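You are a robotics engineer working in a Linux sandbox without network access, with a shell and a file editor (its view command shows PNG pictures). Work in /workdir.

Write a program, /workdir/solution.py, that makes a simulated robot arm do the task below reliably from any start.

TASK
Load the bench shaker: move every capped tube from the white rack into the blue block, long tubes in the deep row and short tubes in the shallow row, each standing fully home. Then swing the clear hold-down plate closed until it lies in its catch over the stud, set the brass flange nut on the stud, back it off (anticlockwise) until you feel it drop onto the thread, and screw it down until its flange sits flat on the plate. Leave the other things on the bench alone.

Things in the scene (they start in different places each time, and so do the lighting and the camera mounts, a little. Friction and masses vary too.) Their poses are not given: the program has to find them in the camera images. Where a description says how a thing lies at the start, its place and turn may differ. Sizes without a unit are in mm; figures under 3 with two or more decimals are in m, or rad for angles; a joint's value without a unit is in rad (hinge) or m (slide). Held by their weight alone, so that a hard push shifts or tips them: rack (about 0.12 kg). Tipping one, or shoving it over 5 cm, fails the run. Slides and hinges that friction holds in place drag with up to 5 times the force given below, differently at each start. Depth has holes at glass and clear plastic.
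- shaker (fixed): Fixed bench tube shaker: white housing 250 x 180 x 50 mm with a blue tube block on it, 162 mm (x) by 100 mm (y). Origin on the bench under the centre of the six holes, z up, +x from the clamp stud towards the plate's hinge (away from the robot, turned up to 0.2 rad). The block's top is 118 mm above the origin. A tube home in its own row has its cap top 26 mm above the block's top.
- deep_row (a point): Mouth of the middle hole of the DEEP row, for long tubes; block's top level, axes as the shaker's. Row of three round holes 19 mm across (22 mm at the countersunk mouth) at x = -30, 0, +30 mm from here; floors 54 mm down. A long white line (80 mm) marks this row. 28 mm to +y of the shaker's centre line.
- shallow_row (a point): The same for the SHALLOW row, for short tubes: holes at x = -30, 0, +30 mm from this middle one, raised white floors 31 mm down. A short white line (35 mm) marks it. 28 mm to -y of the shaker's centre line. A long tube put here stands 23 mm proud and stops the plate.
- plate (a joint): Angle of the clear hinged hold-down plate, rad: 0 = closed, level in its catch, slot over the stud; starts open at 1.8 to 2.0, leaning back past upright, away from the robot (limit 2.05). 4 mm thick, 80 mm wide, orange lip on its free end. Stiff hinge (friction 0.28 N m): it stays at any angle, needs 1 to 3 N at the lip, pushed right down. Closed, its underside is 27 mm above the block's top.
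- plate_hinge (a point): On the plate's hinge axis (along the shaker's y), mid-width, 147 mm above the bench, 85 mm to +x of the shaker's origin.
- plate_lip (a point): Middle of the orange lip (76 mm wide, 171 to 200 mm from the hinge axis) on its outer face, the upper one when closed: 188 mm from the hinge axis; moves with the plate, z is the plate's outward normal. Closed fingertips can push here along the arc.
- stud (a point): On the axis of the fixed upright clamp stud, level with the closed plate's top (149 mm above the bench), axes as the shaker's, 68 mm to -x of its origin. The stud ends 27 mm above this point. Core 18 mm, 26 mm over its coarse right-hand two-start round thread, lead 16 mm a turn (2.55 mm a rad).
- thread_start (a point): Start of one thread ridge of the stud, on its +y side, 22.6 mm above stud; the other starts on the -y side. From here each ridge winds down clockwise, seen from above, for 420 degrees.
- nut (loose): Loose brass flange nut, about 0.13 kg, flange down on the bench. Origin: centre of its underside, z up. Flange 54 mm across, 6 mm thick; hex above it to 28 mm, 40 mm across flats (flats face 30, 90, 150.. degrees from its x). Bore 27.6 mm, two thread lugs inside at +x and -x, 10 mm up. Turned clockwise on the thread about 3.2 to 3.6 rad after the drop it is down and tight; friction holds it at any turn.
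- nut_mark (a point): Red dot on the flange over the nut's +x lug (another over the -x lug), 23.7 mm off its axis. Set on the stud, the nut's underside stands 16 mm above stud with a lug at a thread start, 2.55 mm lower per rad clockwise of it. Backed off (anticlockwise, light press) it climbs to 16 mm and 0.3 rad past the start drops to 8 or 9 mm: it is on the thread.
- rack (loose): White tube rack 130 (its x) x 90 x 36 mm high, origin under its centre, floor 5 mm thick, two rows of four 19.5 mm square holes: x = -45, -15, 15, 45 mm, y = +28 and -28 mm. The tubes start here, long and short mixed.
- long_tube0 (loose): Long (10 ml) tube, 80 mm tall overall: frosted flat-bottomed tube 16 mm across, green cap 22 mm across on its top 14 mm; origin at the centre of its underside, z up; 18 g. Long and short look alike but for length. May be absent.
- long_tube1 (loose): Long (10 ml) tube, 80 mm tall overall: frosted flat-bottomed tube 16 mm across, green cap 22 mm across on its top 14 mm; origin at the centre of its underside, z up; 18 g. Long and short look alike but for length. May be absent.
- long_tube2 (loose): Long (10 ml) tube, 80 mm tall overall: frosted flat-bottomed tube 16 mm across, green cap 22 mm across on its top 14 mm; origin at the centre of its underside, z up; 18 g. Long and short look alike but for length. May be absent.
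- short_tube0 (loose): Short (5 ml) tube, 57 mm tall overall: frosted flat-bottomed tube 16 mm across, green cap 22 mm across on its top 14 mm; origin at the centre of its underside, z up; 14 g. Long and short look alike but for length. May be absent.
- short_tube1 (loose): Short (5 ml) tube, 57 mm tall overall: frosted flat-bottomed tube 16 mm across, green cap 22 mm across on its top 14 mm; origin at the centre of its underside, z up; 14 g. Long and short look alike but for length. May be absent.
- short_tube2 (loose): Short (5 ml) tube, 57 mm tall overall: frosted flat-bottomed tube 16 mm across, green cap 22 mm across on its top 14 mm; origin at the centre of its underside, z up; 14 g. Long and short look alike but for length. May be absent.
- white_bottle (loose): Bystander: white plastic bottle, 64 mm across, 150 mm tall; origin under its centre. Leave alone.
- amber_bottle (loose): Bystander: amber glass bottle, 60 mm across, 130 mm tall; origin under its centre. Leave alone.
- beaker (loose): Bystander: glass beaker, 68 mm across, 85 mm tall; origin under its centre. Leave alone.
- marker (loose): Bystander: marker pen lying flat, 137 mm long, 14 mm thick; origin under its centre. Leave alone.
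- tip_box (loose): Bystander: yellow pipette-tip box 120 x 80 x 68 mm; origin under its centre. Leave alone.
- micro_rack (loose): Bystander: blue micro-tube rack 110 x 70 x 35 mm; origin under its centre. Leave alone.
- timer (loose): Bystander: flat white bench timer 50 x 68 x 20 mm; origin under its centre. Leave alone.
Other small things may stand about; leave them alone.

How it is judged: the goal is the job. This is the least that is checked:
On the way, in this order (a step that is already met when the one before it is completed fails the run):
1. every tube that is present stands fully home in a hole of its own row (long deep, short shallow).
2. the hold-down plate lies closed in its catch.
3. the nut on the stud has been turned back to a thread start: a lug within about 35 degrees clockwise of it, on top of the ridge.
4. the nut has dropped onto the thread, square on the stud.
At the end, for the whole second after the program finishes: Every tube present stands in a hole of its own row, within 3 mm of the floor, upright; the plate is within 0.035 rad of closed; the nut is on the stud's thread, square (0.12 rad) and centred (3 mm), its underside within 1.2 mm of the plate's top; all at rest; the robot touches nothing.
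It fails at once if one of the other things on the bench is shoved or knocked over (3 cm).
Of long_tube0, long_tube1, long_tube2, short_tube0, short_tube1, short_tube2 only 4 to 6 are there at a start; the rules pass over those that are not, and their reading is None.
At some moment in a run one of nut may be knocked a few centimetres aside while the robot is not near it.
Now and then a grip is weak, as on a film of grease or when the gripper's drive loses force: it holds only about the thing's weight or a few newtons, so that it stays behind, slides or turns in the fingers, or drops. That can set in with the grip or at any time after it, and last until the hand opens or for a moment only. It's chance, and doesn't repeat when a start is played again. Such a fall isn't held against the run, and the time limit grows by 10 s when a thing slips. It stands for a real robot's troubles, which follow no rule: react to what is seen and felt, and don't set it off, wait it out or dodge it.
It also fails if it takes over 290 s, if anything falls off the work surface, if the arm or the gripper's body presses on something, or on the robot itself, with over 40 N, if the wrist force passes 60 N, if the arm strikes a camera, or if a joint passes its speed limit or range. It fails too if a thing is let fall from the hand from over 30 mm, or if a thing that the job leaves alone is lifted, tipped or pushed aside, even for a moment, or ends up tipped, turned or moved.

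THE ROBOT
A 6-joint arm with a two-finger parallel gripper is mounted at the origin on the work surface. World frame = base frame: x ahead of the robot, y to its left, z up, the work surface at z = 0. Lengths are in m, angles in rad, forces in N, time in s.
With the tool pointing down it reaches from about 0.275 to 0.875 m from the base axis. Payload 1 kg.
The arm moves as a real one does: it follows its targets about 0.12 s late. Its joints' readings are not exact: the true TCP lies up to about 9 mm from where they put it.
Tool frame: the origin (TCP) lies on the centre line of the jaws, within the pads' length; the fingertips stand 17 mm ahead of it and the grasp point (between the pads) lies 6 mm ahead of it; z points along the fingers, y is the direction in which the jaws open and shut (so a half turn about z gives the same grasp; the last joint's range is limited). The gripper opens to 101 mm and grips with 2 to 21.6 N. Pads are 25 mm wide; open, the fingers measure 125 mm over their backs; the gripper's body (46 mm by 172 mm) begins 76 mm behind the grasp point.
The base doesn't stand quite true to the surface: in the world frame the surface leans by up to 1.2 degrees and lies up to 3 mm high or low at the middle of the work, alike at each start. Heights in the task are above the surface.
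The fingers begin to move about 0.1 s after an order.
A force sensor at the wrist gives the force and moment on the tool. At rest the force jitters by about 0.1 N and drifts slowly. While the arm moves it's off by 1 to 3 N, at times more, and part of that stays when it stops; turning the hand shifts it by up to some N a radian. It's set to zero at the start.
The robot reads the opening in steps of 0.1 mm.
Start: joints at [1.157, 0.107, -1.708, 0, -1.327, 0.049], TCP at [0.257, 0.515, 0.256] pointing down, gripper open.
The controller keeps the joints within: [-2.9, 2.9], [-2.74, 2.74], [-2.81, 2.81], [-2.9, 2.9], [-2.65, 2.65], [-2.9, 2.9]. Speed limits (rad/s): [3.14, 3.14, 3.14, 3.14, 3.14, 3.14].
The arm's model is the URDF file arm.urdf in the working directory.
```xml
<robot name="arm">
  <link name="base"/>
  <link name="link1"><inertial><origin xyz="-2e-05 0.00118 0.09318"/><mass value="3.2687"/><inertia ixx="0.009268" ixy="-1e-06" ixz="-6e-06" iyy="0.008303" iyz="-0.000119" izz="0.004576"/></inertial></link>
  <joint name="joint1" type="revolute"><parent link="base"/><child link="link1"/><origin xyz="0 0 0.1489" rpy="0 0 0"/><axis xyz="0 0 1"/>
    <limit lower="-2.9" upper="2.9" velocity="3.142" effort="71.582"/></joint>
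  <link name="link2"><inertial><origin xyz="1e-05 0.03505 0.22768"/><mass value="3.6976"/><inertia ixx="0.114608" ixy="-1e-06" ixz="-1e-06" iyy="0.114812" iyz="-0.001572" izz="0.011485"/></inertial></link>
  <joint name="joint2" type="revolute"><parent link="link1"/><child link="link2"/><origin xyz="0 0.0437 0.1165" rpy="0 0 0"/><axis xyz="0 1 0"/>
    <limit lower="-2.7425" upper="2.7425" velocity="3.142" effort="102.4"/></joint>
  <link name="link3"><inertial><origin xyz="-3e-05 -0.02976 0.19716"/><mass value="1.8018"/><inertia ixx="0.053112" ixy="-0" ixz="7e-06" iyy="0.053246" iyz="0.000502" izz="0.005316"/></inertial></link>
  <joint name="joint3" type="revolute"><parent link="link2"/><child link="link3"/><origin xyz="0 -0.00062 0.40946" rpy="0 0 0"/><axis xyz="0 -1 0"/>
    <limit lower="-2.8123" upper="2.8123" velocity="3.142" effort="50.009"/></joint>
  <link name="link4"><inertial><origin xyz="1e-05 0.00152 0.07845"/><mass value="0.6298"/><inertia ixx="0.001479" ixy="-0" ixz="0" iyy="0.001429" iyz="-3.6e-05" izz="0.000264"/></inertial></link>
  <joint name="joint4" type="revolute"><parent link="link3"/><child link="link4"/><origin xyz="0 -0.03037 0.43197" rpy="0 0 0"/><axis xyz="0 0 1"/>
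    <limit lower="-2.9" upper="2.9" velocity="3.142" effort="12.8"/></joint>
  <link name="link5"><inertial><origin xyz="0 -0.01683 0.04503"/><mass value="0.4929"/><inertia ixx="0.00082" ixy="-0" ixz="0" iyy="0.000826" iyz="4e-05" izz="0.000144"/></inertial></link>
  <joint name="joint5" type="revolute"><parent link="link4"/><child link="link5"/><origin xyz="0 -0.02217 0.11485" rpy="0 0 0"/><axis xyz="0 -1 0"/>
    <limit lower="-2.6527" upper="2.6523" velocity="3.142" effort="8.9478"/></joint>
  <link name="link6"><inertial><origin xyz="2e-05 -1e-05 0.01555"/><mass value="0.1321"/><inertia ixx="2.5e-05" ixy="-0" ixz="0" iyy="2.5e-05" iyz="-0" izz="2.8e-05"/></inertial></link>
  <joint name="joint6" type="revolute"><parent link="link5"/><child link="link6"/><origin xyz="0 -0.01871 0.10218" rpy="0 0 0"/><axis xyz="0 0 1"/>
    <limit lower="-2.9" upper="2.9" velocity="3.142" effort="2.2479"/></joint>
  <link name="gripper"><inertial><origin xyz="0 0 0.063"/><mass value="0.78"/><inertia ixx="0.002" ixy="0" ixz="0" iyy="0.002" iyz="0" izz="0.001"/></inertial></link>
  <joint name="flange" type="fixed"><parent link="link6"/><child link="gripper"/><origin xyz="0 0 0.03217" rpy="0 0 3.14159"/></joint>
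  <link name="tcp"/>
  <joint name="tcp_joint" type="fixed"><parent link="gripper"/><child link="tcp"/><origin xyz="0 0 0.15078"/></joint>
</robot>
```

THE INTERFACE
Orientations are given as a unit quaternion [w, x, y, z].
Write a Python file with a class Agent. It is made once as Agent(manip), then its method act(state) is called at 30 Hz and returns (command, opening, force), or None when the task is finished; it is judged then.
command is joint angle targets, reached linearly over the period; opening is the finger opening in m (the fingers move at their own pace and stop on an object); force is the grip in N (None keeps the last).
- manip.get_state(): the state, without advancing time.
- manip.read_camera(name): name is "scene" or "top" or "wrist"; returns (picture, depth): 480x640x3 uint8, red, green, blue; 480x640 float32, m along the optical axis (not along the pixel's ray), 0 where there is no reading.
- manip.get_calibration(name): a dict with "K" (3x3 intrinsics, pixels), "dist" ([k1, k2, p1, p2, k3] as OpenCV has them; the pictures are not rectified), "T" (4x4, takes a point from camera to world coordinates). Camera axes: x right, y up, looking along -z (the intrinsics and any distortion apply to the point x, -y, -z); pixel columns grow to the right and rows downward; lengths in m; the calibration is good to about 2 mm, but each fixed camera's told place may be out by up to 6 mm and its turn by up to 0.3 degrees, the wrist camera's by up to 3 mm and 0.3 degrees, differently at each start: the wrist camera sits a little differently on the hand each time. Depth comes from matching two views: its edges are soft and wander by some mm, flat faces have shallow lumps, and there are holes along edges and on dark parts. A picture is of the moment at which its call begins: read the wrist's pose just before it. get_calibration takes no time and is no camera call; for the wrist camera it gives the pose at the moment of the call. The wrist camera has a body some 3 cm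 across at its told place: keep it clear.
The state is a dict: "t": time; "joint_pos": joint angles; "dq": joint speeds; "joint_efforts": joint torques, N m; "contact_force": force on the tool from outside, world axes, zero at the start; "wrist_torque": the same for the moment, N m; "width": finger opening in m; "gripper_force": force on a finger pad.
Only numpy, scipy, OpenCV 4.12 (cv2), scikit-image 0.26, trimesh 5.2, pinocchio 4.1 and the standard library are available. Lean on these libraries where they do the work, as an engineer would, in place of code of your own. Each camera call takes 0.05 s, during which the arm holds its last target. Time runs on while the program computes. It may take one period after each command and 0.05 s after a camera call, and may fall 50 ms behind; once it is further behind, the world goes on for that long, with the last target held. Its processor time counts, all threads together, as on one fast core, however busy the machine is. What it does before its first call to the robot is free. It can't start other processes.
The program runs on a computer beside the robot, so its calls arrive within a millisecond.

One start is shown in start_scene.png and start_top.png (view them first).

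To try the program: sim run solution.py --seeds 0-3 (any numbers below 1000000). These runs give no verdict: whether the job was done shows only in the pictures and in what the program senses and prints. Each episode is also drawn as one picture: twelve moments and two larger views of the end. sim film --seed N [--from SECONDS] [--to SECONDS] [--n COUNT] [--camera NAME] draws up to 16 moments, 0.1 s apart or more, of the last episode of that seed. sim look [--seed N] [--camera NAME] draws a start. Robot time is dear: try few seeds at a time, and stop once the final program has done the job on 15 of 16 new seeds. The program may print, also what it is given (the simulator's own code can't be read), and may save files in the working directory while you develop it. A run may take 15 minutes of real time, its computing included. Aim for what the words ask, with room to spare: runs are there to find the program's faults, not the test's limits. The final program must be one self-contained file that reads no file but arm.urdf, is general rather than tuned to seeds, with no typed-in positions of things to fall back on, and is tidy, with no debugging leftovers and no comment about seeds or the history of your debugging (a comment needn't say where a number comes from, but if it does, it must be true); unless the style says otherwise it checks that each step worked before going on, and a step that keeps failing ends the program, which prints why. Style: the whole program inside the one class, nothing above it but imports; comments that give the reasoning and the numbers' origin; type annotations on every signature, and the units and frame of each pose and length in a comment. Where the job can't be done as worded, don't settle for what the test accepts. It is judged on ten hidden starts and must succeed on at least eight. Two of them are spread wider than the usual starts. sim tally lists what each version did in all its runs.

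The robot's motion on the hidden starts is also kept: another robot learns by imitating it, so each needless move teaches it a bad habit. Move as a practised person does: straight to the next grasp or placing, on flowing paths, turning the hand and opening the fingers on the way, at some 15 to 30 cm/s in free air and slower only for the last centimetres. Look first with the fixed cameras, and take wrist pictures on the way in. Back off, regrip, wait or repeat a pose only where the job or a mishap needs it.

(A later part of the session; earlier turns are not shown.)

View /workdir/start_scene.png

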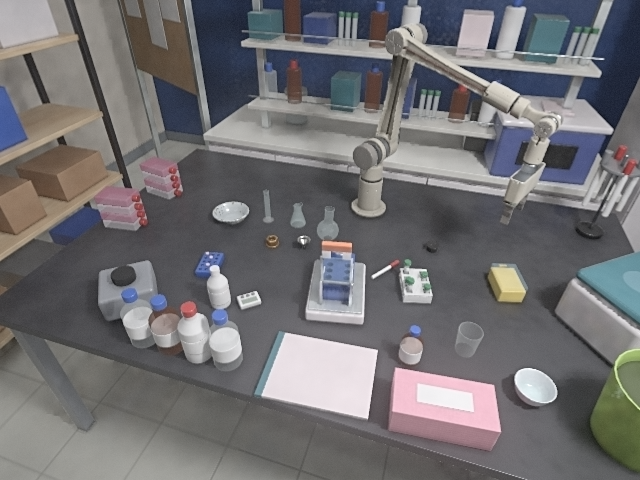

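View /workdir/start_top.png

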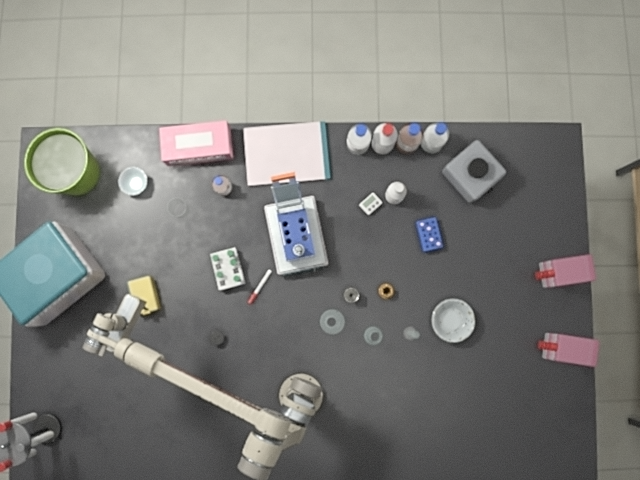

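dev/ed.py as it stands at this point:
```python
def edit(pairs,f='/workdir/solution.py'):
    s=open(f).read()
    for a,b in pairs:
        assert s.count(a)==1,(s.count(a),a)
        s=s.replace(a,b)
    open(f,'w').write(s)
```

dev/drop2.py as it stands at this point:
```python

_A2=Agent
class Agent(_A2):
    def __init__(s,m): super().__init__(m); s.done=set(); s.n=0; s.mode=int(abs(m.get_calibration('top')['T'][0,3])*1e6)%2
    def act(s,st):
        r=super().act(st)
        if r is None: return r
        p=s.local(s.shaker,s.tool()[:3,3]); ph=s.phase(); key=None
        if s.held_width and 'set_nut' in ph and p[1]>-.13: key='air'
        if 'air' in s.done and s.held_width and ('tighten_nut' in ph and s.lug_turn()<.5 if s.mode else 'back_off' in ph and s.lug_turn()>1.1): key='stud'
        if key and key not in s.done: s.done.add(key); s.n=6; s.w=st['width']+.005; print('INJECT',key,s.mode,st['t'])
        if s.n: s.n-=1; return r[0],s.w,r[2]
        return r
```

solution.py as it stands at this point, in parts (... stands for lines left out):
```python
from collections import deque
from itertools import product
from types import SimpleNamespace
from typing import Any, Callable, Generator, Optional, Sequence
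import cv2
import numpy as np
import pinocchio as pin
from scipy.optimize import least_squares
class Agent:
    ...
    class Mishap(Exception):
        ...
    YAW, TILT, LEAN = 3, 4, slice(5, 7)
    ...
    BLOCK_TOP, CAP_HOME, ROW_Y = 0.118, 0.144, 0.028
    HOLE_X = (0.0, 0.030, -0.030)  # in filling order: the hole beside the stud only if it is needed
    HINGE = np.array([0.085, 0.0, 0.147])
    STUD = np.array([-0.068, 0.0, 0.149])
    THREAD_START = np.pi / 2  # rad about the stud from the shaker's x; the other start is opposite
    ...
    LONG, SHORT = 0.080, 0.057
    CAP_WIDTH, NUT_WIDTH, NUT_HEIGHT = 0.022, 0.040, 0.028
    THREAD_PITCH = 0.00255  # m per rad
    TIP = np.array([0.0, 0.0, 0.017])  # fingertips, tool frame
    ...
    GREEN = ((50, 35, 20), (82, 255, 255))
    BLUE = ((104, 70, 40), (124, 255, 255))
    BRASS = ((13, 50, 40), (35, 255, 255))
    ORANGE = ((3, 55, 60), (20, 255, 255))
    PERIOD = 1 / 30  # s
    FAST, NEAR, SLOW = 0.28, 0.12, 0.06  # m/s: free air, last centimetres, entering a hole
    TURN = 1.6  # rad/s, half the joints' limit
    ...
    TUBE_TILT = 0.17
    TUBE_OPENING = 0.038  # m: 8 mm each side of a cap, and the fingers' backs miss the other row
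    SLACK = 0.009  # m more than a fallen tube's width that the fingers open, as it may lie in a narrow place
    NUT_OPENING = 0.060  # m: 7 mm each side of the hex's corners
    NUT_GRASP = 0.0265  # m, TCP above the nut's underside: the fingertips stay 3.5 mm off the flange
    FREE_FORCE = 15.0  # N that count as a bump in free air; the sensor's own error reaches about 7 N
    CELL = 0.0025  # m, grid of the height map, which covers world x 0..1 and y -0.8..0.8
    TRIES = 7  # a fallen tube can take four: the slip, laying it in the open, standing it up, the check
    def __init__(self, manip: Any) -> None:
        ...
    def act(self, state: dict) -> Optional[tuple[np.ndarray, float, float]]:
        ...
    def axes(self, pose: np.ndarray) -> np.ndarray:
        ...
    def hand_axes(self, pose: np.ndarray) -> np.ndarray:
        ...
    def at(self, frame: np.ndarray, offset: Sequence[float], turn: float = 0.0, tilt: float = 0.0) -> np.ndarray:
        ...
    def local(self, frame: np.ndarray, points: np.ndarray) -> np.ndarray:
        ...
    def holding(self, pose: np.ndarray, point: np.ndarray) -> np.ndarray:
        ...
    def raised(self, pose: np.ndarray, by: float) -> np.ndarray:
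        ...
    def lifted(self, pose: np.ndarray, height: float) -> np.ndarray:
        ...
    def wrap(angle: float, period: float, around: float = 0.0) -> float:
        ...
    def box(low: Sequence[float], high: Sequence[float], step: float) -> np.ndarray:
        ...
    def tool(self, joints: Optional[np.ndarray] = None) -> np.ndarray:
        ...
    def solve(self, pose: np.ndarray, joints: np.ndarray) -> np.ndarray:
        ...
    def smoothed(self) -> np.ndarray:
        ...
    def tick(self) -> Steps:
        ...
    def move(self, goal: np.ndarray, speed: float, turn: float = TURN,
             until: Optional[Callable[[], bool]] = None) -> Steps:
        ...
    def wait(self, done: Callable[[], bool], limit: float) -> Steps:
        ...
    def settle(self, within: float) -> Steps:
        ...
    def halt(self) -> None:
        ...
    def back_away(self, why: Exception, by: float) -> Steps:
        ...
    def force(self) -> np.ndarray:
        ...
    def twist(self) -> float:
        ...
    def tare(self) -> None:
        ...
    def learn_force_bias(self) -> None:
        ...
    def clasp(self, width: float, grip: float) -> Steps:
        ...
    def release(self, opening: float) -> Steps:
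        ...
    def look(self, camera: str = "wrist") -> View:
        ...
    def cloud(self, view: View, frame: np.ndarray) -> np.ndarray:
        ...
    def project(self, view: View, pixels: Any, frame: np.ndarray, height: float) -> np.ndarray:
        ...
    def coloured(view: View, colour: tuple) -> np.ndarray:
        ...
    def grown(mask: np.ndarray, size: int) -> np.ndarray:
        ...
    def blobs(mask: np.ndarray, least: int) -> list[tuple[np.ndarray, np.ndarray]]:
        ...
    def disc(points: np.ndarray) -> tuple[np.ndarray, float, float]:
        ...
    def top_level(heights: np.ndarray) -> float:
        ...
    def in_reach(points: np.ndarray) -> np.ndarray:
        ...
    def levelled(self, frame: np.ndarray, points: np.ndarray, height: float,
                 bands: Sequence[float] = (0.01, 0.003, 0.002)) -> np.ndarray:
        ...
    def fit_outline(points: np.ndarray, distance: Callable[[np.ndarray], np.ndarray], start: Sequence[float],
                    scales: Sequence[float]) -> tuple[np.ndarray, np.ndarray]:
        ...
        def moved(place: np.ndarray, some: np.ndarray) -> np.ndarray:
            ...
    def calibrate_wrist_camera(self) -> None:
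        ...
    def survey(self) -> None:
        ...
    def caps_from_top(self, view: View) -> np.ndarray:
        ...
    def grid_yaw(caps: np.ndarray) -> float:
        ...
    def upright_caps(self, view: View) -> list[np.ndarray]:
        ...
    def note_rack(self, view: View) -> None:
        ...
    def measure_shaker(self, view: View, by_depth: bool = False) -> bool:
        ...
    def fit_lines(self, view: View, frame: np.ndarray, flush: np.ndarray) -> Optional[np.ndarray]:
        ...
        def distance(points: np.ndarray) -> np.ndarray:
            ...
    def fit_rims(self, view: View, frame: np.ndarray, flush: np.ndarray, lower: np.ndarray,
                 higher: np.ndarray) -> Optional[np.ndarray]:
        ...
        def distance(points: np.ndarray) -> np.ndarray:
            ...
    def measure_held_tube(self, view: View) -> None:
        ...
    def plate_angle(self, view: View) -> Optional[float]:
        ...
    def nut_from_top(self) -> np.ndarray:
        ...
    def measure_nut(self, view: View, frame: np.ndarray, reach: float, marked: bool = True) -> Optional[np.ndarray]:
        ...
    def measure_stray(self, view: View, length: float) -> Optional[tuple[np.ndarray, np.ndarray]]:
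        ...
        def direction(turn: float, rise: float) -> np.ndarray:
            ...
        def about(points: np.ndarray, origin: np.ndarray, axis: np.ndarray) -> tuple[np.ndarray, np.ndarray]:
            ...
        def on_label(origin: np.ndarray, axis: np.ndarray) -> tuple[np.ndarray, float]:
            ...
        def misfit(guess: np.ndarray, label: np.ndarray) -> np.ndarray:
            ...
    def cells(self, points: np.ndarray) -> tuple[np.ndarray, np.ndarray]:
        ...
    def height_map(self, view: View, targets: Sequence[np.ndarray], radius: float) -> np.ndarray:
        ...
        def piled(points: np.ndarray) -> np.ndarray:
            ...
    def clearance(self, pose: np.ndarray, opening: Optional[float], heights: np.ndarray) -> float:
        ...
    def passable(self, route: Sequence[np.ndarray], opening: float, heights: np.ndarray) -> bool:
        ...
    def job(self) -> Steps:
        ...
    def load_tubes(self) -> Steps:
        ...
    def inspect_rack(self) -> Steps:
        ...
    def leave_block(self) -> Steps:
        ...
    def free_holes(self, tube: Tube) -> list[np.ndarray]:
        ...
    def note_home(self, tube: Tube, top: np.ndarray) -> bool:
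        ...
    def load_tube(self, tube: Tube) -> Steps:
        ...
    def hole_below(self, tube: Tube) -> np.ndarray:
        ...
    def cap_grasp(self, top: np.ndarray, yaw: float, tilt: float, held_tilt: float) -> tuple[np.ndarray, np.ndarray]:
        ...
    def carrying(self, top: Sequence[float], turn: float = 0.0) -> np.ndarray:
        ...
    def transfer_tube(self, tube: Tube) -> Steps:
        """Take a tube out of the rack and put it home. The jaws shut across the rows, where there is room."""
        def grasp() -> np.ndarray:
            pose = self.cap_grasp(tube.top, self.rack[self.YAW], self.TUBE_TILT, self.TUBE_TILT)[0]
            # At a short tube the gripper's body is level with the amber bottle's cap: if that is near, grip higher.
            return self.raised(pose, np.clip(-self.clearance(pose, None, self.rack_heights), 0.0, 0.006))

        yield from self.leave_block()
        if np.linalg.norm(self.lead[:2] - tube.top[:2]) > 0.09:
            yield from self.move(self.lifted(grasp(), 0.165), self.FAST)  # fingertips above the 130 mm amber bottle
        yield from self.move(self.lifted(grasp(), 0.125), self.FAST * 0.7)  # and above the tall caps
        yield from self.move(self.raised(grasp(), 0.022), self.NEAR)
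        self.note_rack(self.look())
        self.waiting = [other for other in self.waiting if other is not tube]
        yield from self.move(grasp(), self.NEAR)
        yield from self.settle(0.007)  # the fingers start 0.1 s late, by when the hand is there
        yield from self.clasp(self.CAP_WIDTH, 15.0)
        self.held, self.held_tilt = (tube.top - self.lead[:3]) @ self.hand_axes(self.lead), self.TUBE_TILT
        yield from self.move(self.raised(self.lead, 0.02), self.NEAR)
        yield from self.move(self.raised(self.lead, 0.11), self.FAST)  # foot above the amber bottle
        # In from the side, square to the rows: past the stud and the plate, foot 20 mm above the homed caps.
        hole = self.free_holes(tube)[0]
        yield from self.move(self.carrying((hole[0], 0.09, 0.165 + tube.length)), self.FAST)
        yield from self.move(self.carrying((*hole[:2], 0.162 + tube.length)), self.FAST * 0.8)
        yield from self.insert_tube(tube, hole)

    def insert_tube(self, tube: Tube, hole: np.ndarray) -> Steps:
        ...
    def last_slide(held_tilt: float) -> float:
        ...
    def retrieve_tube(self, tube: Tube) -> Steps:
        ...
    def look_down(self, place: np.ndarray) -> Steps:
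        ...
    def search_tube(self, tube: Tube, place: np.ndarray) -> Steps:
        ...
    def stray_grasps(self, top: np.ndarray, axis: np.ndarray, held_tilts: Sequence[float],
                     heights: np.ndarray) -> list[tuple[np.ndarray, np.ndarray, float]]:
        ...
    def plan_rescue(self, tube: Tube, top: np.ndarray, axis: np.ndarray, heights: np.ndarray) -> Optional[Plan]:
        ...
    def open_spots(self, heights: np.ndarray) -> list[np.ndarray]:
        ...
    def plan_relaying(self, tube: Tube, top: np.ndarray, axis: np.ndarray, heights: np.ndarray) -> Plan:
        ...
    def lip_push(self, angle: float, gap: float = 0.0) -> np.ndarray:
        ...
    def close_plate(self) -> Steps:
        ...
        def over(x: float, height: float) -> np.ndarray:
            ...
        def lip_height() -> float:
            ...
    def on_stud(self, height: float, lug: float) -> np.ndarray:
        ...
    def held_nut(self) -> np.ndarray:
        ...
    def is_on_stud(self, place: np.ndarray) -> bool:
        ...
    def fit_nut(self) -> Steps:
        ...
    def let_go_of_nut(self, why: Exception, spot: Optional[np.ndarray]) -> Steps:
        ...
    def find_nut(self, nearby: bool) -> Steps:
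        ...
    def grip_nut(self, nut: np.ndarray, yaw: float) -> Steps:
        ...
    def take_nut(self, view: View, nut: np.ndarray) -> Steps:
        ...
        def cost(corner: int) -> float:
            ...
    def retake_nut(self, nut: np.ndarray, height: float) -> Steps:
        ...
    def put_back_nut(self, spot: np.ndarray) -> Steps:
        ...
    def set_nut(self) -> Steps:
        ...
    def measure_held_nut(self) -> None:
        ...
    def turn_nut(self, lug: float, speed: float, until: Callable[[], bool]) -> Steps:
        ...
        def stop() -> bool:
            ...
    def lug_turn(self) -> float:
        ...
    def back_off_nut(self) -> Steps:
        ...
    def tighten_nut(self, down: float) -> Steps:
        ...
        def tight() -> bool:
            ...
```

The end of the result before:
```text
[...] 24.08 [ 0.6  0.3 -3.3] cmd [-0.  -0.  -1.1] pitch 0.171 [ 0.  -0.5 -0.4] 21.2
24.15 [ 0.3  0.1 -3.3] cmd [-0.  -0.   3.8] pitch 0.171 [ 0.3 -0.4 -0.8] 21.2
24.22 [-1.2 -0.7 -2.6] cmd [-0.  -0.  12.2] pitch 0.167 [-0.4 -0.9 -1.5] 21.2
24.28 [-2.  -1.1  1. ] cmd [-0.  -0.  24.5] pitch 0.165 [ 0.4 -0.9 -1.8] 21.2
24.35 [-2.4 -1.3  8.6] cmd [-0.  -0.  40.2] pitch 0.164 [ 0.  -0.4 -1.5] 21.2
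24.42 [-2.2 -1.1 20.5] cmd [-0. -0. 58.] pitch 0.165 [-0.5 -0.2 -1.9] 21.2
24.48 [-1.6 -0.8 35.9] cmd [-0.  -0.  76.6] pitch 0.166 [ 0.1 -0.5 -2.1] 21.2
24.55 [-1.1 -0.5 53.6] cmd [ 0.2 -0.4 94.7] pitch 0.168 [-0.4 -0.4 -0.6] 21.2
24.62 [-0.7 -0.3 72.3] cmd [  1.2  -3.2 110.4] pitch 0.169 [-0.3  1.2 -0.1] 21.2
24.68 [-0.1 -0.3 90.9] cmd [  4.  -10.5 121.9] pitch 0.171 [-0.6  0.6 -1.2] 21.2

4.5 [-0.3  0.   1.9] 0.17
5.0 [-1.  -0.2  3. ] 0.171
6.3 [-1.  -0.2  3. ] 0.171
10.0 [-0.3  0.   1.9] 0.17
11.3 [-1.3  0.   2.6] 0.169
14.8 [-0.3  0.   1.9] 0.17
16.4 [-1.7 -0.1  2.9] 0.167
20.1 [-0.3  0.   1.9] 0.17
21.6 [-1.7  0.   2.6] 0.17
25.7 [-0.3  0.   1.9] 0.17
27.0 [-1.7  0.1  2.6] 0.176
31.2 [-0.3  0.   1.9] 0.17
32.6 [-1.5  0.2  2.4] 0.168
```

```bash
cd /workdir/dev; cat > e8.py <<'E'
from ed import edit
edit([
('''        yield from self.move(self.raised(self.lead, 0.02), self.NEAR)
        yield from self.move(self.raised(self.lead, 0.11), self.FAST)  # foot''','''        # Starting upwards the arm was measured to swing 2 mm towards its base, which would drag the rack along.
        self.lead = np.r_[self.lead[:2] * (1.0 + 0.002 / np.linalg.norm(self.lead[:2])), self.lead[2:]]
        yield from self.move(self.raised(self.lead, 0.02), self.NEAR)
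        yield from self.move(self.raised(self.lead, 0.11), self.FAST)  # foot'''),
])
E
python3 e8.py; cd ..; rm data/pics_2* data/pics_4* data/run_2* data/run_4*; sed -e "s/s.done=set()/s.done={'air'}/" dev/drop2.py > dev/drop3.py; python3 dev/mk.py dev/drop3.py; sim run dev/run.py --seeds 7-9; sim tally | tail -2
```

```text
seed 7: ran (49.63 s, 0.07 s of it while the program computed)
  peaks (forces smoothed over 0.04 s; joint_speed as a share of its limit): {'wrist_N': 5.26, 'joint_speed': 0.45}
  printed:
    ID 645392811
    INJECT stud 1 42.5167
    At 42.9 s the nut turned in the fingers; trying again.
    END 48.2 5 max twist 0.12
seed 8: ran (50.78 s)
  peaks (forces smoothed over 0.04 s; joint_speed as a share of its limit): {'wrist_N': 9.78, 'joint_speed': 0.64}
  printed:
    ID 645329274
    INJECT stud 1 43.85
    At 44.2 s the nut turned in the fingers; trying again.
    END 49.4 5 max twist 0.13
seed 9: ran (56.83 s, 0.09 s of it while the program computed)
  peaks (forces smoothed over 0.04 s; joint_speed as a share of its limit): {'wrist_N': 10.03, 'joint_speed': 0.42}
  printed:
    ID 646346167
    INJECT stud 0 47.0667
    At 47.4 s the nut turned in the fingers; trying again.
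    END 55.4 6 max twist 0.12
seed 7 drawn, picture: /workdir/pics/film_30_7.png
seed 8 drawn, picture: /workdir/pics/film_30_8.png
seed 9 drawn, picture: /workdir/pics/film_30_9.png
3 run
version 9, dev/run.py: 3 runs, on seeds 7-9; peak wrist force 10 N, highest fall 0 mm, largest shift of a thing to be left alone 1 mm
The program as it stands hasn't run.
```

View /workdir/pics/film_30_9.png

```bash
cd /workdir; cat dev/tr.py; python3 dev/tr.py 646346167 42 56 6; python3 dev/tr.py 645392811 42 49 6
```

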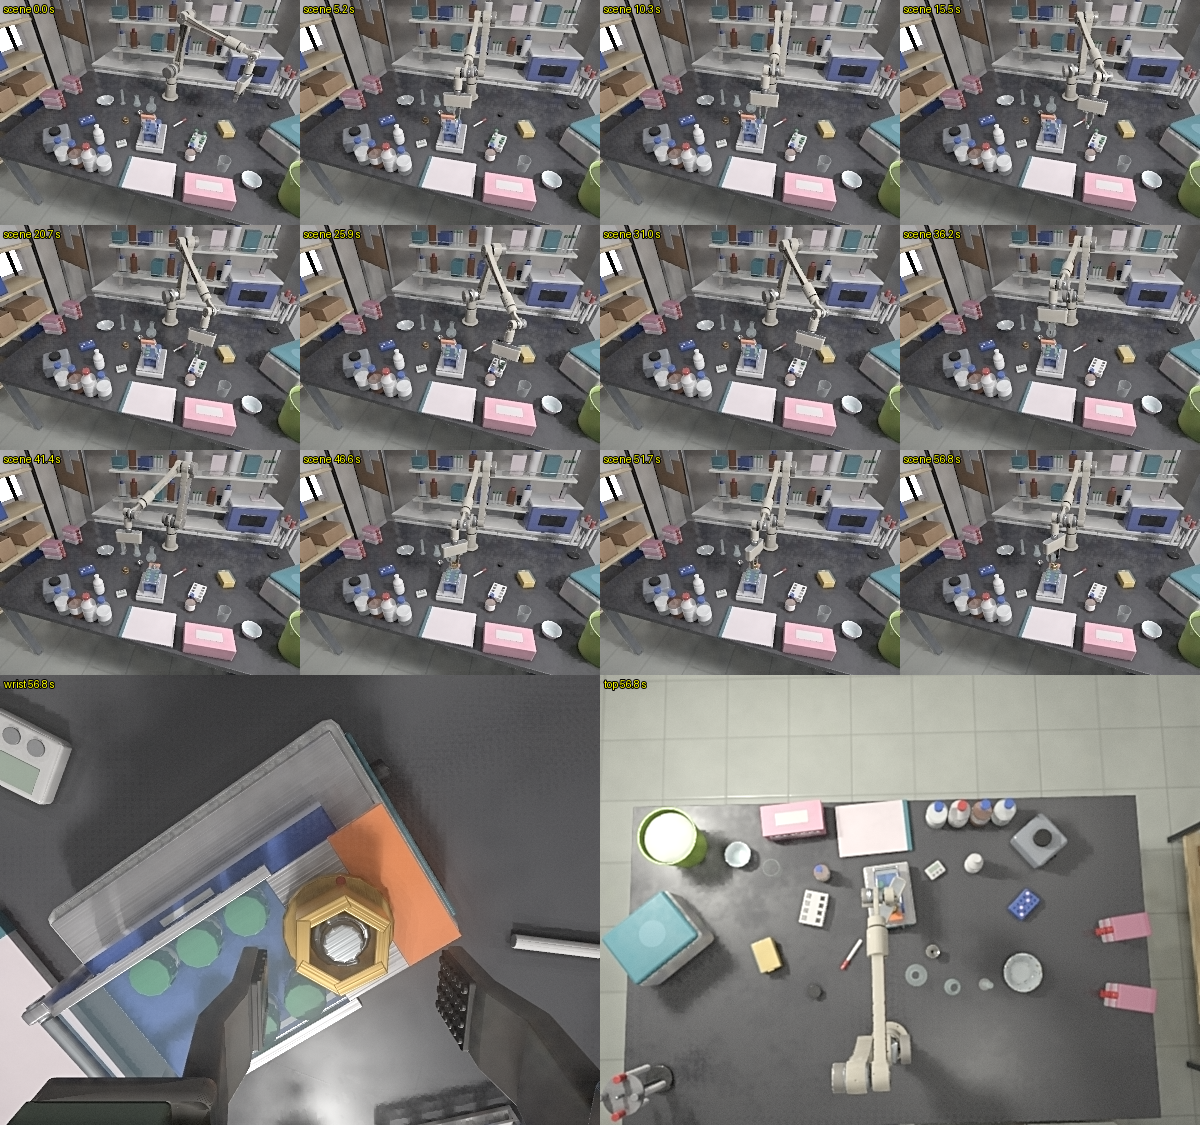

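```text
from off import *
d,a=load(sys.argv[1]); t0,t1,n=float(sys.argv[2]),float(sys.argv[3]),int(sys.argv[4])
for r in [r for r in d['log'] if t0<=r['st']['t']<=t1][::n]:
    T=r['T']; sh=r['shaker'] if r['shaker'] is not None else np.zeros(7)
    p=a.local(sh,T[:3,3])*1e3; yaw=np.arctan2(T[0,1],-T[1,1])-sh[3]
    print('%.2f p %.1f %.1f %.1f yaw %.2f trim %s F %s tw %.3f w %.1f g %.1f %s'%(r['st']['t'],*p,yaw,(r['trim']*1e3).round(1),r['F'].round(1),r['tw'],r['st']['width']*1e3,r['st']['gripper_force'],r['ph']))
42.00 p -163.1 -235.0 144.1 yaw -0.06 trim [0. 0. 0.] F [ 0.  -0.4 -0.3] tw 0.009 w 60.0 g 0.0 fit_nut:1185/take_nut:1262/move:229
42.25 p -166.2 -235.9 96.2 yaw -0.09 trim [0. 0. 0.] F [ 0.2 -0.3 -1.9] tw -0.003 w 60.0 g 0.0 fit_nut:1185/take_nut:1266/grip_nut:1237/move:229
42.45 p -164.0 -238.0 69.1 yaw -0.09 trim [0. 0. 0.] F [ 0.7 -0.  -0.8] tw 0.007 w 60.0 g 0.0 fit_nut:1185/take_nut:1266/grip_nut:1237/move:229
42.65 p -164.0 -238.7 47.3 yaw -0.09 trim [0. 0. 0.] F [-0.2  0.   0. ] tw -0.002 w 60.0 g 0.0 fit_nut:1185/take_nut:1266/grip_nut:1238/settle:241/wait:236
42.85 p -164.9 -238.9 31.7 yaw -0.10 trim [0. 0. 0.] F [ 0.2  0.3 -0.1] tw 0.003 w 60.0 g 0.0 fit_nut:1185/take_nut:1266/grip_nut:1241/clasp:287/wait:236
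43.05 p -164.7 -239.3 27.4 yaw -0.10 trim [0. 0. 0.] F [-0.2  0.   0.2] tw -0.014 w 51.2 g 0.0 fit_nut:1185/take_nut:1266/grip_nut:1241/clasp:287/wait:236
43.25 p -164.5 -239.3 27.5 yaw -0.10 trim [0. 0. 0.] F [-0.2  0.3  0.4] tw 0.001 w 39.9 g 21.6 fit_nut:1186/set_nut:1300/move:229
43.45 p -167.3 -237.5 29.5 yaw -0.10 trim [0. 0. 0.] F [-0.6  0.4 -1.9] tw -0.010 w 39.9 g 21.6 fit_nut:1186/set_nut:1301/move:229
43.65 p -167.2 -237.1 61.3 yaw -0.10 trim [0. 0. 0.] F [-0.7  0.3 -1.4] tw -0.005 w 39.9 g 21.6 fit_nut:1186/set_nut:1301/move:229
43.85 p -165.5 -237.7 115.8 yaw -0.10 trim [0. 0. 0.] F [-0.1  0.1 -0.8] tw -0.008 w 39.9 g 21.6 fit_nut:1186/set_nut:1305/move:229
44.05 p -157.8 -220.2 156.8 yaw -0.04 trim [0. 0. 0.] F [-0.1 -0.6 -0.4] tw -0.009 w 39.9 g 21.6 fit_nut:1186/set_nut:1305/move:229
44.25 p -139.8 -175.4 180.9 yaw 0.09 trim [0. 0. 0.] F [ 0.8 -0.4 -0.6] tw -0.009 w 39.9 g 21.6 fit_nut:1186/set_nut:1305/move:229
44.45 p -121.7 -127.6 202.3 yaw 0.23 trim [0. 0. 0.] F [-0.5 -0.  -0.6] tw -0.013 w 39.9 g 21.6 fit_nut:1186/set_nut:1306/move:229
44.65 p -103.7 -85.1 218.5 yaw 0.36 trim [0. 0. 0.] F [ 0.9  0.1 -0.3] tw -0.015 w 39.9 g 21.6 fit_nut:1186/set_nut:1306/move:229
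44.90 p -84.6 -36.4 221.9 yaw 0.50 trim [0. 0. 0.] F [ 1.5  2.3 -0.8] tw -0.002 w 39.9 g 21.6 fit_nut:1186/set_nut:1308/move:229
45.10 p -73.2 -9.2 221.9 yaw 0.59 trim [0. 0. 0.] F [ 1.3  0.9 -1.6] tw -0.025 w 39.9 g 21.6 fit_nut:1186/set_nut:1308/move:229
45.30 p -67.7 -0.7 213.7 yaw 0.62 trim [0. 0. 0.] F [ 0.8  0.5 -1.1] tw -0.023 w 39.9 g 21.6 fit_nut:1186/set_nut:1309/settle:241/wait:236
45.50 p -67.6 -0.1 204.9 yaw 0.62 trim [0. 0. 0.] F [-0.2 -0.  -0.3] tw -0.008 w 39.9 g 21.6 fit_nut:1186/set_nut:1312/move:229
45.70 p -66.5 0.2 202.5 yaw 0.62 trim [0. 0. 0.] F [-0.4  0.   0.3] tw -0.003 w 39.9 g 21.6 fit_nut:1186/set_nut:1312/move:229
45.90 p -67.1 0.5 196.2 yaw 0.62 trim [0. 0. 0.] F [-0.5  0.2 -0.2] tw -0.016 w 39.9 g 21.6 fit_nut:1186/set_nut:1313/settle:241/wait:236
46.10 p -67.3 0.6 191.7 yaw 0.62 trim [ 0.   0.  -1.2] F [-0.5 -0.2 -0.3] tw -0.001 w 39.9 g 21.6 fit_nut:1186/set_nut:1315/wait:236
46.30 p -67.1 0.6 189.8 yaw 0.62 trim [ 0.   0.  -2.9] F [-0.8  0.3  0.1] tw -0.010 w 39.9 g 21.6 fit_nut:1186/set_nut:1315/wait:236
46.50 p -66.7 0.6 189.6 yaw 0.62 trim [ 0.   0.  -2.8] F [-0.9  0.2  1.6] tw -0.016 w 39.9 g 21.6 fit_nut:1190/back_off_nut:1364/turn_nut:1349
46.70 p -66.7 0.6 189.6 yaw 0.63 trim [-0.   0.  -2.5] F [-1.3  0.1  2.4] tw -0.024 w 39.9 g 21.6 fit_nut:1190/back_off_nut:1364/turn_nut:1349
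46.90 p -66.8 0.9 189.8 yaw 0.73 trim [-0.   0.  -1.8] F [-1.4  0.4  3.3] tw -0.035 w 39.9 g 21.6 fit_nut:1190/back_off_nut:1364/turn_nut:1349
47.10 p -66.9 1.0 190.2 yaw 0.89 trim [-0.1  0.  -1.2] F [-1.4  0.1  3.7] tw -0.027 w 39.9 g 21.6 fit_nut:1190/back_off_nut:1364/turn_nut:1349
47.30 p -67.6 0.9 189.1 yaw 1.03 trim [0. 0. 0.] F [-0.6 -0.4  1.1] tw -0.008 w 44.4 g 0.0 fit_nut:1179/let_go_of_nut:1206/release:296/wait:236
47.50 p -67.5 1.1 188.8 yaw 1.00 trim [0. 0. 0.] F [-0.5 -0.1  1.2] tw -0.014 w 56.9 g 0.0 fit_nut:1179/let_go_of_nut:1207/back_away:257/move:229
47.70 p -68.2 1.0 190.6 yaw 0.99 trim [0. 0. 0.] F [-0.9 -0.1  0.8] tw -0.018 w 60.0 g 0.0 fit_nut:1179/let_go_of_nut:1207/back_away:257/move:229
47.90 p -66.9 0.9 210.1 yaw 0.99 trim [0. 0. 0.] F [-0.6 -0.1  1.3] tw -0.013 w 60.0 g 0.0 fit_nut:1179/let_go_of_nut:1207/back_away:258/settle:241/wait:236
48.10 p -66.2 0.8 232.8 yaw 0.99 trim [0. 0. 0.] F [-0.8  0.6  1.7] tw -0.020 w 60.0 g 0.0 fit_nut:1179/let_go_of_nut:1207/back_away:258/settle:241/wait:236
48.35 p -67.2 0.9 238.5 yaw 0.99 trim [0. 0. 0.] F [-0.1 -0.3 -0.9] tw 0.003 w 60.0 g 0.0 fit_nut:1183/retake_nut:1275/grip_nut:1237/move:229
48.55 p -65.7 0.8 234.5 yaw 0.98 trim [0. 0. 0.] F [ 0.3 -0.4 -0. ] tw 0.003 w 60.0 g 0.0 fit_nut:1183/retake_nut:1275/grip_nut:1237/move:229
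48.75 p -68.1 0.7 214.1 yaw 0.97 trim [0. 0. 0.] F [-0.3 -0.3 -1.1] tw -0.001 w 60.0 g 0.0 fit_nut:1183/retake_nut:1275/grip_nut:1238/settle:241/wait:236
48.95 p -67.9 0.5 197.9 yaw 0.97 trim [0. 0. 0.] F [ 0.1 -0.6 -0.6] tw 0.013 w 60.0 g 0.0 fit_nut:1183/retake_nut:1275/grip_nut:1238/settle:241/wait:236
49.15 p -68.1 0.3 189.9 yaw 0.97 trim [0. 0. 0.] F [0.  0.  0.1] tw -0.002 w 58.4 g 0.0 fit_nut:1183/retake_nut:1275/grip_nut:1241/clasp:287/wait:236
49.35 p -67.6 0.3 190.1 yaw 0.97 trim [ 0.   0.  -1.3] F [-0.3  0.2  0.7] tw -0.008 w 39.9 g 21.6 fit_nut:1190/back_off_nut:1364/turn_nut:1349
49.55 p -67.5 0.3 190.0 yaw 0.98 trim [-0.   0.  -0.6] F [-1.1  0.4  2.3] tw -0.017 w 39.9 g 21.6 fit_nut:1190/back_off_nut:1364/turn_nut:1349
49.75 p -67.5 0.3 190.2 yaw 1.08 trim [-0.  0. -0.] F [-1.4  0.7  2.9] tw -0.034 w 39.9 g 21.6 fit_nut:1190/back_off_nut:1364/turn_nut:1349
49.95 p -67.3 0.2 190.6 yaw 1.24 trim [-0.   0.   0.5] F [-0.6 -0.   3.2] tw -0.026 w 39.9 g 21.6 fit_nut:1190/back_off_nut:1364/turn_nut:1349
50.15 p -67.5 0.3 191.0 yaw 1.39 trim [-0.  0.  1.] F [-0.6  0.3  3.6] tw -0.036 w 39.9 g 21.6 fit_nut:1190/back_off_nut:1364/turn_nut:1349
50.35 p -67.2 0.3 191.2 yaw 1.55 trim [-0.   0.   0.7] F [-0.5  0.5  2.4] tw -0.035 w 39.9 g 21.6 fit_nut:1190/back_off_nut:1364/turn_nut:1349
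50.55 p -67.6 0.5 191.1 yaw 1.71 trim [-0.   0.   0.8] F [-0.9  0.4  2.9] tw -0.018 w 39.9 g 21.6 fit_nut:1190/back_off_nut:1365/turn_nut:1349
50.75 p -68.3 0.5 188.6 yaw 1.85 trim [-0.   0.  -3.4] F [-0.8 -0.2 -0.6] tw -0.003 w 39.9 g 21.6 fit_nut:1190/back_off_nut:1365/turn_nut:1349
50.95 p -68.4 0.5 184.5 yaw 1.91 trim [-0.   0.  -5.5] F [-1.1 -0.1  1.4] tw -0.026 w 39.9 g 21.6 fit_nut:1191/tighten_nut:1380/turn_nut:1349
51.15 p -67.5 0.1 184.4 yaw 1.88 trim [-0.   0.  -5.6] F [-0.5 -0.   1.3] tw -0.007 w 39.9 g 21.6 fit_nut:1191/tighten_nut:1380/turn_nut:1349
51.35 p -67.7 0.3 183.9 yaw 1.67 trim [-0.   0.  -6.2] F [-0.2  0.   1.2] tw -0.011 w 39.9 g 21.6 fit_nut:1191/tighten_nut:1380/turn_nut:1349
51.55 p -67.6 0.2 183.3 yaw 1.42 trim [-0.   0.  -7.3] F [0.5 0.1 0.2] tw -0.009 w 39.9 g 21.6 fit_nut:1191/tighten_nut:1380/turn_nut:1349
51.75 p -67.5 0.2 182.7 yaw 1.16 trim [-0.   0.  -7.6] F [0.  0.1 0.9] tw -0.007 w 39.9 g 21.6 fit_nut:1191/tighten_nut:1380/turn_nut:1349
51.95 p -67.5 0.2 181.9 yaw 0.90 trim [-0.   0.  -8.4] F [-0.2  1.   0.8] tw 0.004 w 39.9 g 21.6 fit_nut:1191/tighten_nut:1380/turn_nut:1349
52.15 p -67.5 0.2 181.3 yaw 0.64 trim [-0.   0.  -9.2] F [ 0.6 -0.1  0.5] tw 0.004 w 39.9 g 21.6 fit_nut:1191/tighten_nut:1380/turn_nut:1349
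52.35 p -67.5 0.1 180.7 yaw 0.38 trim [-0.   0.  -9.7] F [ 0.6 -0.   0.6] tw 0.011 w 39.9 g 21.6 fit_nut:1191/tighten_nut:1380/turn_nut:1349
52.55 p -67.4 0.1 180.0 yaw 0.13 trim [ -0.    0.  -10.6] F [ 0.2 -0.3  0.1] tw 0.033 w 39.9 g 21.6 fit_nut:1191/tighten_nut:1380/turn_nut:1349
52.75 p -67.3 0.0 179.4 yaw -0.13 trim [ -0.    0.  -11.1] F [ 0.6 -0.4  0.4] tw 0.033 w 39.9 g 21.6 fit_nut:1191/tighten_nut:1380/turn_nut:1349
52.95 p -67.3 -0.3 178.8 yaw -0.39 trim [ -0.    0.  -11.6] F [-0.  -0.5  0.6] tw 0.024 w 39.9 g 21.6 fit_nut:1191/tighten_nut:1380/turn_nut:1349
53.15 p -67.4 -0.4 178.2 yaw -0.65 trim [ -0.    0.  -11.8] F [ 0.9 -0.2  1.3] tw 0.041 w 39.9 g 21.6 fit_nut:1191/tighten_nut:1380/turn_nut:1349
53.35 p -67.7 -0.2 177.6 yaw -0.91 trim [ -0.    0.  -13.3] F [ 0.9 -0.2 -0.3] tw 0.040 w 39.9 g 21.6 fit_nut:1191/tighten_nut:1380/turn_nut:1349
53.55 p -67.6 -0.2 176.9 yaw -1.17 trim [ -0.   0. -14.] F [ 0.2 -0.5 -0.4] tw 0.039 w 39.9 g 21.6 fit_nut:1191/tighten_nut:1380/turn_nut:1349
53.75 p -67.7 -0.4 176.3 yaw -1.43 trim [ -0.    0.  -14.3] F [ 0.4 -0.9  0.2] tw 0.038 w 39.9 g 21.6 fit_nut:1191/tighten_nut:1380/turn_nut:1349
53.95 p -67.6 -0.6 176.2 yaw -1.68 trim [ -0.   -0.  -13.8] F [ 0.4 -1.5  1.3] tw 0.046 w 39.9 g 21.6 fit_nut:1191/tighten_nut:1381/turn_nut:1349
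54.15 p -67.7 -0.6 176.2 yaw -1.94 trim [ -0.   -0.1 -13.9] F [ 0.  -0.9  1.2] tw 0.049 w 39.9 g 21.6 fit_nut:1191/tighten_nut:1381/turn_nut:1349
54.35 p -68.0 -0.4 176.2 yaw -2.10 trim [ -0.   -0.1 -13.9] F [ 0.1 -0.6  1.3] tw 0.089 w 39.9 g 21.6 fit_nut:1191/tighten_nut:1381/turn_nut:1349
54.55 p -67.8 -0.4 176.1 yaw -2.18 trim [0. 0. 0.] F [ 1.  -0.9  1.1] tw 0.016 w 39.9 g 21.6 fit_nut:1191/tighten_nut:1383/release:296/wait:236
54.75 p -68.1 -0.4 175.6 yaw -2.16 trim [0. 0. 0.] F [ 0.4 -0.6  0.1] tw 0.023 w 58.3 g 0.0 fit_nut:1191/tighten_nut:1384/move:229
54.95 p -69.7 -0.2 178.4 yaw -2.15 trim [0. 0. 0.] F [ 0.4 -0.9 -0.6] tw 0.016 w 60.0 g 0.0 fit_nut:1191/tighten_nut:1384/move:229
55.15 p -67.7 -0.4 200.8 yaw -2.15 trim [0. 0. 0.] F [ 0.3 -1.   0. ] tw 0.028 w 60.0 g 0.0 fit_nut:1191/tighten_nut:1385/settle:241/wait:236
55.35 p -67.1 -0.6 222.0 yaw -2.15 trim [0. 0. 0.] F [ 0.6 -0.9  0.4] tw 0.022 w 60.0 g 0.0 fit_nut:1191/tighten_nut:1385/settle:241/wait:236
42.02 p -68.1 0.8 183.8 yaw 1.54 trim [ 0.1 -0.  -8. ] F [ 0.3 -0.1  0.7] tw 0.015 w 39.9 g 21.6 fit_nut:1191/tighten_nut:1380/turn_nut:1349
42.22 p -68.0 0.8 183.2 yaw 1.28 trim [ 0.1 -0.  -8.3] F [ 0.4 -0.8  1.3] tw 0.004 w 39.9 g 21.6 fit_nut:1191/tighten_nut:1380/turn_nut:1349
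42.42 p -67.8 0.7 182.6 yaw 1.03 trim [ 0.1 -0.  -8.9] F [ 0.4 -0.4  1.3] tw 0.005 w 39.9 g 21.6 fit_nut:1191/tighten_nut:1380/turn_nut:1349
42.62 p -67.8 0.6 182.1 yaw 0.77 trim [ 0.1 -0.  -9.8] F [ 1.  -0.2  0.7] tw 0.000 w 39.9 g 21.6 fit_nut:1191/tighten_nut:1380/turn_nut:1349
42.82 p -68.5 0.3 181.2 yaw 0.64 trim [0. 0. 0.] F [-0.2 -0.2  0.9] tw -0.017 w 44.8 g 0.1 fit_nut:1179/let_go_of_nut:1206/release:296/wait:236
43.02 p -68.4 0.6 181.2 yaw 0.68 trim [0. 0. 0.] F [ 0.1 -0.4  0.8] tw 0.007 w 59.2 g 0.0 fit_nut:1179/let_go_of_nut:1207/back_away:257/move:229
43.22 p -70.2 -0.0 186.2 yaw 0.68 trim [0. 0. 0.] F [ 0.6 -0.3 -0. ] tw 0.003 w 60.0 g 0.0 fit_nut:1179/let_go_of_nut:1207/back_away:257/move:229
43.42 p -68.0 0.6 210.4 yaw 0.68 trim [0. 0. 0.] F [ 0.1 -0.5  0.3] tw 0.003 w 60.0 g 0.0 fit_nut:1179/let_go_of_nut:1207/back_away:258/settle:241/wait:236
43.62 p -67.4 0.8 229.2 yaw 0.68 trim [0. 0. 0.] F [-0.4  0.1 -0.1] tw 0.001 w 60.0 g 0.0 fit_nut:1183/retake_nut:1274/move:229
43.87 p -68.4 0.5 230.9 yaw 0.67 trim [0. 0. 0.] F [-0.6  0.3 -0.2] tw 0.017 w 60.0 g 0.0 fit_nut:1183/retake_nut:1274/move:229
44.07 p -67.4 0.9 226.9 yaw 0.50 trim [0. 0. 0.] F [-0.6  0.5 -0.3] tw 0.007 w 60.0 g 0.0 fit_nut:1183/retake_nut:1275/grip_nut:1237/move:229
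44.27 p -67.7 0.7 215.4 yaw 0.25 trim [0. 0. 0.] F [-0.5 -0.1 -0.5] tw -0.016 w 60.0 g 0.0 fit_nut:1183/retake_nut:1275/grip_nut:1237/move:229
44.47 p -67.7 0.7 200.2 yaw 0.17 trim [0. 0. 0.] F [-0.7  0.6  0.7] tw -0.012 w 60.0 g 0.0 fit_nut:1183/retake_nut:1275/grip_nut:1238/settle:241/wait:236
44.67 p -68.7 -0.0 183.8 yaw 0.16 trim [0. 0. 0.] F [-0.1 -0.1 -0.3] tw 0.003 w 60.0 g 0.0 fit_nut:1183/retake_nut:1275/grip_nut:1241/clasp:287/wait:236
44.87 p -68.3 -0.1 179.9 yaw 0.16 trim [0. 0. 0.] F [ 0.1 -0.  -0.1] tw 0.003 w 51.2 g 0.0 fit_nut:1183/retake_nut:1275/grip_nut:1241/clasp:287/wait:236
45.07 p -68.0 -0.2 180.0 yaw 0.16 trim [ 0.   0.  -0.5] F [-0.1 -0.2  0.1] tw -0.000 w 40.1 g 21.5 fit_nut:1191/tighten_nut:1380/turn_nut:1349
45.27 p -68.0 -0.2 179.9 yaw 0.10 trim [ 0.   0.  -0.3] F [ 0.2 -0.   0.7] tw 0.010 w 40.1 g 21.5 fit_nut:1191/tighten_nut:1380/turn_nut:1349
45.47 p -68.0 -0.2 179.3 yaw -0.10 trim [ 0.   0.  -0.9] F [-0.1 -0.9  0.6] tw -0.007 w 40.1 g 21.5 fit_nut:1191/tighten_nut:1380/turn_nut:1349
45.67 p -68.0 -0.1 178.6 yaw -0.36 trim [ 0.  -0.  -1.8] F [ 0.3 -0.6  0.2] tw -0.008 w 40.1 g 21.5 fit_nut:1191/tighten_nut:1380/turn_nut:1349
45.87 p -68.0 -0.1 178.0 yaw -0.61 trim [ 0.  -0.  -2.3] F [0.4 0.2 0.4] tw -0.016 w 40.1 g 21.5 fit_nut:1191/tighten_nut:1380/turn_nut:1349
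46.07 p -68.1 -0.1 177.4 yaw -0.87 trim [ 0.  -0.  -2.8] F [0.7 0.5 0.7] tw -0.009 w 40.1 g 21.5 fit_nut:1191/tighten_nut:1380/turn_nut:1349
46.27 p -68.0 -0.1 176.7 yaw -1.13 trim [ 0.  -0.  -3.9] F [ 0.8 -0.  -0.2] tw -0.015 w 40.1 g 21.5 fit_nut:1191/tighten_nut:1380/turn_nut:1349
46.47 p -67.8 0.1 176.4 yaw -1.39 trim [ 0.  -0.  -3.7] F [0.6 0.6 0.8] tw -0.008 w 40.1 g 21.5 fit_nut:1191/tighten_nut:1380/turn_nut:1349
46.67 p -67.8 0.1 176.5 yaw -1.64 trim [ 0.  -0.  -3.9] F [0.6 1.  0.3] tw -0.005 w 40.1 g 21.5 fit_nut:1191/tighten_nut:1380/turn_nut:1349
46.87 p -67.2 0.1 176.4 yaw -1.90 trim [ 0.  0. -4.] F [1.  1.2 0.2] tw -0.002 w 40.1 g 21.5 fit_nut:1191/tighten_nut:1381/turn_nut:1349
47.07 p -66.9 -0.1 176.3 yaw -2.08 trim [ 0.  0. -4.] F [0.8 0.5 0.4] tw 0.044 w 40.0 g 21.4 fit_nut:1191/tighten_nut:1381/turn_nut:1349
47.27 p -66.7 -0.3 176.2 yaw -2.18 trim [0. 0. 0.] F [ 0.9  0.3 -0. ] tw 0.112 w 40.0 g 21.4 fit_nut:1191/tighten_nut:1383/release:296/wait:236
47.47 p -68.3 -0.6 174.7 yaw -2.19 trim [0. 0. 0.] F [ 0.5  0.4 -0.5] tw -0.009 w 48.9 g 0.0 fit_nut:1191/tighten_nut:1384/move:229
47.67 p -67.3 -0.5 175.9 yaw -2.19 trim [0. 0. 0.] F [ 0.9  0.7 -0.4] tw -0.008 w 59.8 g 0.0 fit_nut:1191/tighten_nut:1384/move:229
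47.87 p -67.5 -0.6 188.3 yaw -2.18 trim [0. 0. 0.] F [ 0.2  0.4 -0.8] tw -0.021 w 60.0 g 0.0 fit_nut:1191/tighten_nut:1384/move:229
48.07 p -66.2 -0.3 212.8 yaw -2.19 trim [0. 0. 0.] F [ 0.6  0.5 -0.2] tw -0.010 w 60.0 g 0.0 fit_nut:1191/tighten_nut:1385/settle:241/wait:236
```

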